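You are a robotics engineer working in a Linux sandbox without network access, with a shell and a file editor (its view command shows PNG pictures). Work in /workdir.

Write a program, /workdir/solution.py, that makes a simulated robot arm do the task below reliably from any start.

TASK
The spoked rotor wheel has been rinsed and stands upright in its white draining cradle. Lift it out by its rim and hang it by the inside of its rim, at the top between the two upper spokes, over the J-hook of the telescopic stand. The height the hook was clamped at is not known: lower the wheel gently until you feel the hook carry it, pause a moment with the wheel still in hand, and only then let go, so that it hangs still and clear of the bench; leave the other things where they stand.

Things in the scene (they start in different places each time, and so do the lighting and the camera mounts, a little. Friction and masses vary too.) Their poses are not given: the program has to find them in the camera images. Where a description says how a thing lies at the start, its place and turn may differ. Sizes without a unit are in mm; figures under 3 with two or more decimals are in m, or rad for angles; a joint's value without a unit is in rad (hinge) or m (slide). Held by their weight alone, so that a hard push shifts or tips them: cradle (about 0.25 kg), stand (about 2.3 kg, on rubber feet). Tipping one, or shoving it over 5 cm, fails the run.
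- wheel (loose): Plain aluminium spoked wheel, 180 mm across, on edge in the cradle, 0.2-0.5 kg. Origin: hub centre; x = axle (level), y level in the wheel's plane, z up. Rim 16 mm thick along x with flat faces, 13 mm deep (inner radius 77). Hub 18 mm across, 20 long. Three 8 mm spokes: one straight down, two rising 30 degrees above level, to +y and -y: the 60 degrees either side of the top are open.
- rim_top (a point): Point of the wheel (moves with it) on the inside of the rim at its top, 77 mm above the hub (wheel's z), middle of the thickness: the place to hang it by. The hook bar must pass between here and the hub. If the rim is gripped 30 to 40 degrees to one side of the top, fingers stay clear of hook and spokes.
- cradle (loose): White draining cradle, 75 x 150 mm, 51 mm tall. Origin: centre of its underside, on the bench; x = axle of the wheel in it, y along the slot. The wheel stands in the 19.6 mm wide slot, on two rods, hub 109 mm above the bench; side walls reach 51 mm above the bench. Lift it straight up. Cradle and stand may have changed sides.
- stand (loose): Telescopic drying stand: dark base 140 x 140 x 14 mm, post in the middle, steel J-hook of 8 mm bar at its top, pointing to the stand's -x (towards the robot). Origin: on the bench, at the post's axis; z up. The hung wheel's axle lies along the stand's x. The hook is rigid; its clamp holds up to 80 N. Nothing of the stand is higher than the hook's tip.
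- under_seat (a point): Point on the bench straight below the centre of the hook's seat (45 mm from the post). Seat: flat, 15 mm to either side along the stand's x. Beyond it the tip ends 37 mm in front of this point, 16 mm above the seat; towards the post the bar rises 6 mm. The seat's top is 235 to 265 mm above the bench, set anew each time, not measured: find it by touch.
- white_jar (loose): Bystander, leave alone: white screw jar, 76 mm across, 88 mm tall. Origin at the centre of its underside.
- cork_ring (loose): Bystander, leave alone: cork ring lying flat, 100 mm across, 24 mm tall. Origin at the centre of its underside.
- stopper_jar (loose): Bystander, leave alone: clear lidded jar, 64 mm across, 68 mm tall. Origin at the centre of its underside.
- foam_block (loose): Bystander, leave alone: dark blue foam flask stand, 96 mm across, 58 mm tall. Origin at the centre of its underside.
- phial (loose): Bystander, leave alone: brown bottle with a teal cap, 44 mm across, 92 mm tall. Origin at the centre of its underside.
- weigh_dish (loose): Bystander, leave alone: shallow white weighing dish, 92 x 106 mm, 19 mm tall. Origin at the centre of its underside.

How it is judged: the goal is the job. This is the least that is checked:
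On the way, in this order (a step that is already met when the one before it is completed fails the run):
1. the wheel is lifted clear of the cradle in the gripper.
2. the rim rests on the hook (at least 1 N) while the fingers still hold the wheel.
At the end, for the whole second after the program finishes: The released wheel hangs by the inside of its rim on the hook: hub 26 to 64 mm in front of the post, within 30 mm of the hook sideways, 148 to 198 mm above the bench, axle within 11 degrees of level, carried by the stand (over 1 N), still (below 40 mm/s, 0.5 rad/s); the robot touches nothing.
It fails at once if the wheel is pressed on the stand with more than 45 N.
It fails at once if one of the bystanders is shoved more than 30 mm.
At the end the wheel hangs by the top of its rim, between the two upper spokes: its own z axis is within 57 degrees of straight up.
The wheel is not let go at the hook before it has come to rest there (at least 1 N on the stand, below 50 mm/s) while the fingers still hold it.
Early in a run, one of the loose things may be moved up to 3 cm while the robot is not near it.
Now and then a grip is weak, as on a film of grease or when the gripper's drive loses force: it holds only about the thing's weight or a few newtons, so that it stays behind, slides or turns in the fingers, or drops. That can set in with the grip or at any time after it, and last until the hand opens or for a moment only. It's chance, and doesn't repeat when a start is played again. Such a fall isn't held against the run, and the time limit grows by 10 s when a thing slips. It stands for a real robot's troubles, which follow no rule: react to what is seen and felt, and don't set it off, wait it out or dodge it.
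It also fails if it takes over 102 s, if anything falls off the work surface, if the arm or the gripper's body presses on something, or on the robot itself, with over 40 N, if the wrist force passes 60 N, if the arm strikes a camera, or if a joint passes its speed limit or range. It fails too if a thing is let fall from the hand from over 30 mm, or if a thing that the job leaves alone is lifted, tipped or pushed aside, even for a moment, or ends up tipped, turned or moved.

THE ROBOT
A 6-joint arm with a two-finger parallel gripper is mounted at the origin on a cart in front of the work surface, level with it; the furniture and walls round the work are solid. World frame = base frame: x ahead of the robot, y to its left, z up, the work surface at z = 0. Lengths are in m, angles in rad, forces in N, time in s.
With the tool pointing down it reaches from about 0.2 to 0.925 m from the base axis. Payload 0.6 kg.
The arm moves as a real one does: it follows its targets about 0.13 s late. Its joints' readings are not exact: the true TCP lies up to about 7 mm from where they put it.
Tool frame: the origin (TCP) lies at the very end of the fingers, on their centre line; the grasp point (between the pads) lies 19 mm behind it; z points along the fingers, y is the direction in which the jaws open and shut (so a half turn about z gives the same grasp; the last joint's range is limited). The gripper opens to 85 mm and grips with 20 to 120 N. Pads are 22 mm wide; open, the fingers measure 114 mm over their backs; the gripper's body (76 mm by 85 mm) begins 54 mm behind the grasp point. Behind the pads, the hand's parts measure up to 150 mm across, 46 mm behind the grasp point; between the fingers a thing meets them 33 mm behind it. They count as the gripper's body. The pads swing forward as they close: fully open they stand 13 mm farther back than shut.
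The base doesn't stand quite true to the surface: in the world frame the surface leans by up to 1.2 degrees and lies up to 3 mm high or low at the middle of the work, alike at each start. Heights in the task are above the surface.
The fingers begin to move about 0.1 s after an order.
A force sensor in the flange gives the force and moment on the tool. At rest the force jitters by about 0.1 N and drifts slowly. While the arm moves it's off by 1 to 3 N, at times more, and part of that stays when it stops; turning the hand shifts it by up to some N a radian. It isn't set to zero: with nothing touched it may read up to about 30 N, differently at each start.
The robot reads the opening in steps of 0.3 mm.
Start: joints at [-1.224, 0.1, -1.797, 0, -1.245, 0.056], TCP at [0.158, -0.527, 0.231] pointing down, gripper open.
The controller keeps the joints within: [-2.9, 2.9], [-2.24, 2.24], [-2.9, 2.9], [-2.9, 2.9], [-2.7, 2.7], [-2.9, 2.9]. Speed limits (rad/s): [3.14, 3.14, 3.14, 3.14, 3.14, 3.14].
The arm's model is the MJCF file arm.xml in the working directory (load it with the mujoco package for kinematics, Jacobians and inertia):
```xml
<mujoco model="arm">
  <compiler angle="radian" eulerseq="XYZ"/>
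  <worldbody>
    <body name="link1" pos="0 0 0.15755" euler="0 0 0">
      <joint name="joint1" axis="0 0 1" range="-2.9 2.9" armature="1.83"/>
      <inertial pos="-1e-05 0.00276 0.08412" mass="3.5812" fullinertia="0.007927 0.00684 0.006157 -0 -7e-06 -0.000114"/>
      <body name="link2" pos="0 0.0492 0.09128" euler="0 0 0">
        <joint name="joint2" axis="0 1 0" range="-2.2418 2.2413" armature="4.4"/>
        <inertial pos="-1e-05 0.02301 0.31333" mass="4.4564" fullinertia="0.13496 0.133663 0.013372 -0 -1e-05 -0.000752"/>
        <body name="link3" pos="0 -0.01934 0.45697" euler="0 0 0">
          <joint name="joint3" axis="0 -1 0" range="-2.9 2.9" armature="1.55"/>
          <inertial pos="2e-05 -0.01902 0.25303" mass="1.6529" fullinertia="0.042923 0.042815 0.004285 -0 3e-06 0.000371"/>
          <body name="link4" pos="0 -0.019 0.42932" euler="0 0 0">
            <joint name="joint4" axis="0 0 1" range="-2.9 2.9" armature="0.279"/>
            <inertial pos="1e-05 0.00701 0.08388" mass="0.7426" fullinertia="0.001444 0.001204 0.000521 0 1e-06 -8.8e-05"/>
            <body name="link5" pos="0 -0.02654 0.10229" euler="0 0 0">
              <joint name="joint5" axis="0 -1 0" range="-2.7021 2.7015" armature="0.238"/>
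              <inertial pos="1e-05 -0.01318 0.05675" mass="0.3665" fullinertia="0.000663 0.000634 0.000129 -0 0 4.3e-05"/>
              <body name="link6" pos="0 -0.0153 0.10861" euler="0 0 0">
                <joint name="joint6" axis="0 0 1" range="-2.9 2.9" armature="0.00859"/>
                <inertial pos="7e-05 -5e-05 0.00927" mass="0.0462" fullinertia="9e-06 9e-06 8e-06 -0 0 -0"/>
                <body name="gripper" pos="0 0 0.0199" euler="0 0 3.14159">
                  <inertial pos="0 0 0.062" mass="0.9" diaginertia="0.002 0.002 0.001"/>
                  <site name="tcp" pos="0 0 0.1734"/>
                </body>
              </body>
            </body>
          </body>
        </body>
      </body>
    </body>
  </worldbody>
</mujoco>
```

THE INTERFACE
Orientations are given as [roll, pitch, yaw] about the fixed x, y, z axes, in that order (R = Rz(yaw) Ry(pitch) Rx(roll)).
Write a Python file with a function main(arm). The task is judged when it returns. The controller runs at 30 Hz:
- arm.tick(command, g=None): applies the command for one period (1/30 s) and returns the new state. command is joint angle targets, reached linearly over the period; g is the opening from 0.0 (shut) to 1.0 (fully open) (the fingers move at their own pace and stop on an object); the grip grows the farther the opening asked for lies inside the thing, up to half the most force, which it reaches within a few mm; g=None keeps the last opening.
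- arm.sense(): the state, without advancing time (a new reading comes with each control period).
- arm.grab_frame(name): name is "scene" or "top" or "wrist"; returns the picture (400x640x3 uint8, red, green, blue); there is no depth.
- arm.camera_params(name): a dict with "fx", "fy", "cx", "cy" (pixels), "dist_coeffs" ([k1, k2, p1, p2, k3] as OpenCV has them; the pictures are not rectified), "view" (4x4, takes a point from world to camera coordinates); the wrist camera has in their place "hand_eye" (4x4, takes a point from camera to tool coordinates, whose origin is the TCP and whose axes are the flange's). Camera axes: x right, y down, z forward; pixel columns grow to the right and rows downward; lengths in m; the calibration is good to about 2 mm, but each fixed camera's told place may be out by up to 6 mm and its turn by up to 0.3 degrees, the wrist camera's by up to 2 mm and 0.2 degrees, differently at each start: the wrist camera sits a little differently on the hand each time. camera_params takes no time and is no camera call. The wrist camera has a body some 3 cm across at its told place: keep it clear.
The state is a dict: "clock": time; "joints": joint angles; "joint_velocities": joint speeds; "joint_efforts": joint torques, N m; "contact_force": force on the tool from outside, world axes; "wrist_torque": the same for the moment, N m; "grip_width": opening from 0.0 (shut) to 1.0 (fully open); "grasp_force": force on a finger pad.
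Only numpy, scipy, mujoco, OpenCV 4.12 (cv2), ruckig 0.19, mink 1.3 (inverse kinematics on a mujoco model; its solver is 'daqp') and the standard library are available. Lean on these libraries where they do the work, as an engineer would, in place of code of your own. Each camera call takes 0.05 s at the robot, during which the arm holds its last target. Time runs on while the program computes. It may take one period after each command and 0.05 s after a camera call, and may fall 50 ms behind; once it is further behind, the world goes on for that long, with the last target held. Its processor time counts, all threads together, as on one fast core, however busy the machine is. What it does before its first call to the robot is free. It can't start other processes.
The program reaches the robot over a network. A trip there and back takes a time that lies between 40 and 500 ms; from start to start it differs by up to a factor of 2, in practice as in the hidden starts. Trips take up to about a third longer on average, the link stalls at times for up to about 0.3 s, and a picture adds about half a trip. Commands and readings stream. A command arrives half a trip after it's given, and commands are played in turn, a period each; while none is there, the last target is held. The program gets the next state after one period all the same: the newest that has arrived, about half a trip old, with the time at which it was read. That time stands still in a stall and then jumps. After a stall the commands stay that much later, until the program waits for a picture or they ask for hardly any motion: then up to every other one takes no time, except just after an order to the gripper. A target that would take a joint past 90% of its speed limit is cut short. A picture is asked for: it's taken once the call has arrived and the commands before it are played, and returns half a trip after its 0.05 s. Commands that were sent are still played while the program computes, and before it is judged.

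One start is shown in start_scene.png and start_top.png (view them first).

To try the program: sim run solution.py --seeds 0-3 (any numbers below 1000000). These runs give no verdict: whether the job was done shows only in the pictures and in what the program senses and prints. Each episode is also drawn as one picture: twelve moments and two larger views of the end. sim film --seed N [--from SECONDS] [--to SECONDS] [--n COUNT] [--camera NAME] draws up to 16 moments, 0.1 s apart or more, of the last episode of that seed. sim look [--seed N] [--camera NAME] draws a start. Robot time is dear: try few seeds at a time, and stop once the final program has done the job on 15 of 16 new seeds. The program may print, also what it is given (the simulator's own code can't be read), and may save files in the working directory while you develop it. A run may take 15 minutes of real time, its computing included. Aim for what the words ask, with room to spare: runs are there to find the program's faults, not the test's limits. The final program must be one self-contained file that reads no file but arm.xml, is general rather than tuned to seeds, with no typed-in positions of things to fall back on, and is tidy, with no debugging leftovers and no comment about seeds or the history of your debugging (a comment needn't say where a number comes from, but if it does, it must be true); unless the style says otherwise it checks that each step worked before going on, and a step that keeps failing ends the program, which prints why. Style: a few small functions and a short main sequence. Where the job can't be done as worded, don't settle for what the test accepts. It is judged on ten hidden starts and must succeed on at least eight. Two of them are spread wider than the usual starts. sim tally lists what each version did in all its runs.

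```bash
cd /workdir; ls -la; sim --help; cat arm.xml | head -5; nproc
```

View /workdir/start_scene.png

View /workdir/start_top.png

```text
total 680
drwxr-xr-x  3 agent agent   4096 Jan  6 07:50 .
drwxr-xr-x 23 root  root    4096 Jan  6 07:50 ..
-rw-r--r--  1 agent agent   2065 Jan  1  1970 arm.xml
drwxr-xr-x  2 agent agent   4096 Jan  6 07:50 pics
-rw-r--r--  1 agent agent 307732 Jan  1  1970 start_scene.png
-rw-r--r--  1 agent agent 364674 Jan  1  1970 start_top.png
usage: sim [-h] {run,look,film,tally} ...

positional arguments:
  {run,look,film,tally}

options:
  -h, --help            show this help message and exit
<mujoco model="arm">
  <compiler angle="radian" eulerseq="XYZ"/>
  <worldbody>
    <body name="link1" pos="0 0 0.15755" euler="0 0 0">
      <joint name="joint1" axis="0 0 1" range="-2.9 2.9" armature="1.83"/>
4
```

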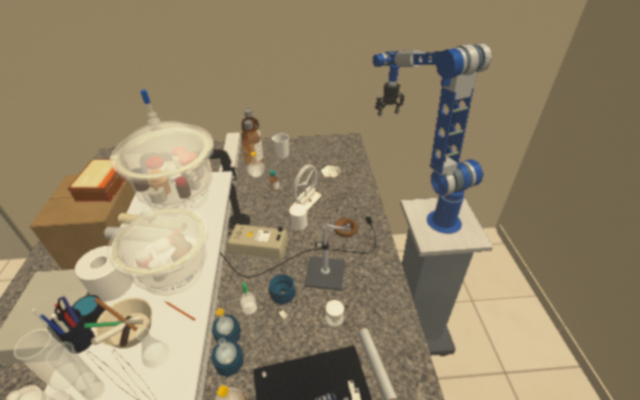

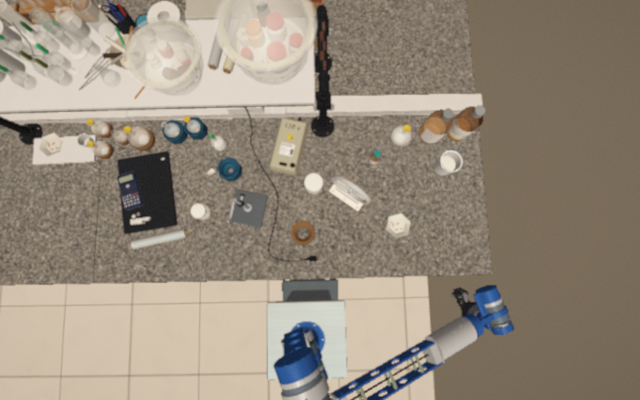

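```bash
cd /workdir; sim run --help; sim look --help; sim film --help; sim tally --help; ls pics; python -c "import sys;print(sys.version)"; pip list 2>/dev/null
```

```text
usage: sim run [-h] [--seeds SEEDS] [--film] program

positional arguments:
  program

options:
  -h, --help     show this help message and exit
  --seeds SEEDS
  --film
usage: sim look [-h] [--seed SEED] [--camera CAMERA]

options:
  -h, --help       show this help message and exit
  --seed SEED
  --camera CAMERA
usage: sim film [-h] [--seed SEED] [--from START] [--to STOP] [--n N]
                [--camera CAMERA]

options:
  -h, --help       show this help message and exit
  --seed SEED
  --from START
  --to STOP
  --n N
  --camera CAMERA
usage: sim tally [-h] [program]

positional arguments:
  program

options:
  -h, --help  show this help message and exit
3.13.15 (main, Aug  5 2026, 12:25:43) [GCC 15.3.0]
```

```bash
cd /workdir; for s in 1 2 3 4 5 6; do sim look --seed $s --camera top; done; sim look --seed 1 --camera wrist; sim look --seed 1; ls pics
```

```text
picture: /workdir/pics/look_1.png
picture: /workdir/pics/look_2.png
picture: /workdir/pics/look_3.png
picture: /workdir/pics/look_4.png
picture: /workdir/pics/look_5.png
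picture: /workdir/pics/look_6.png
picture: /workdir/pics/look_7.png
picture: /workdir/pics/look_8.png
look_1.png
look_2.png
look_3.png
look_4.png
look_5.png
look_6.png
look_7.png
look_8.png
```

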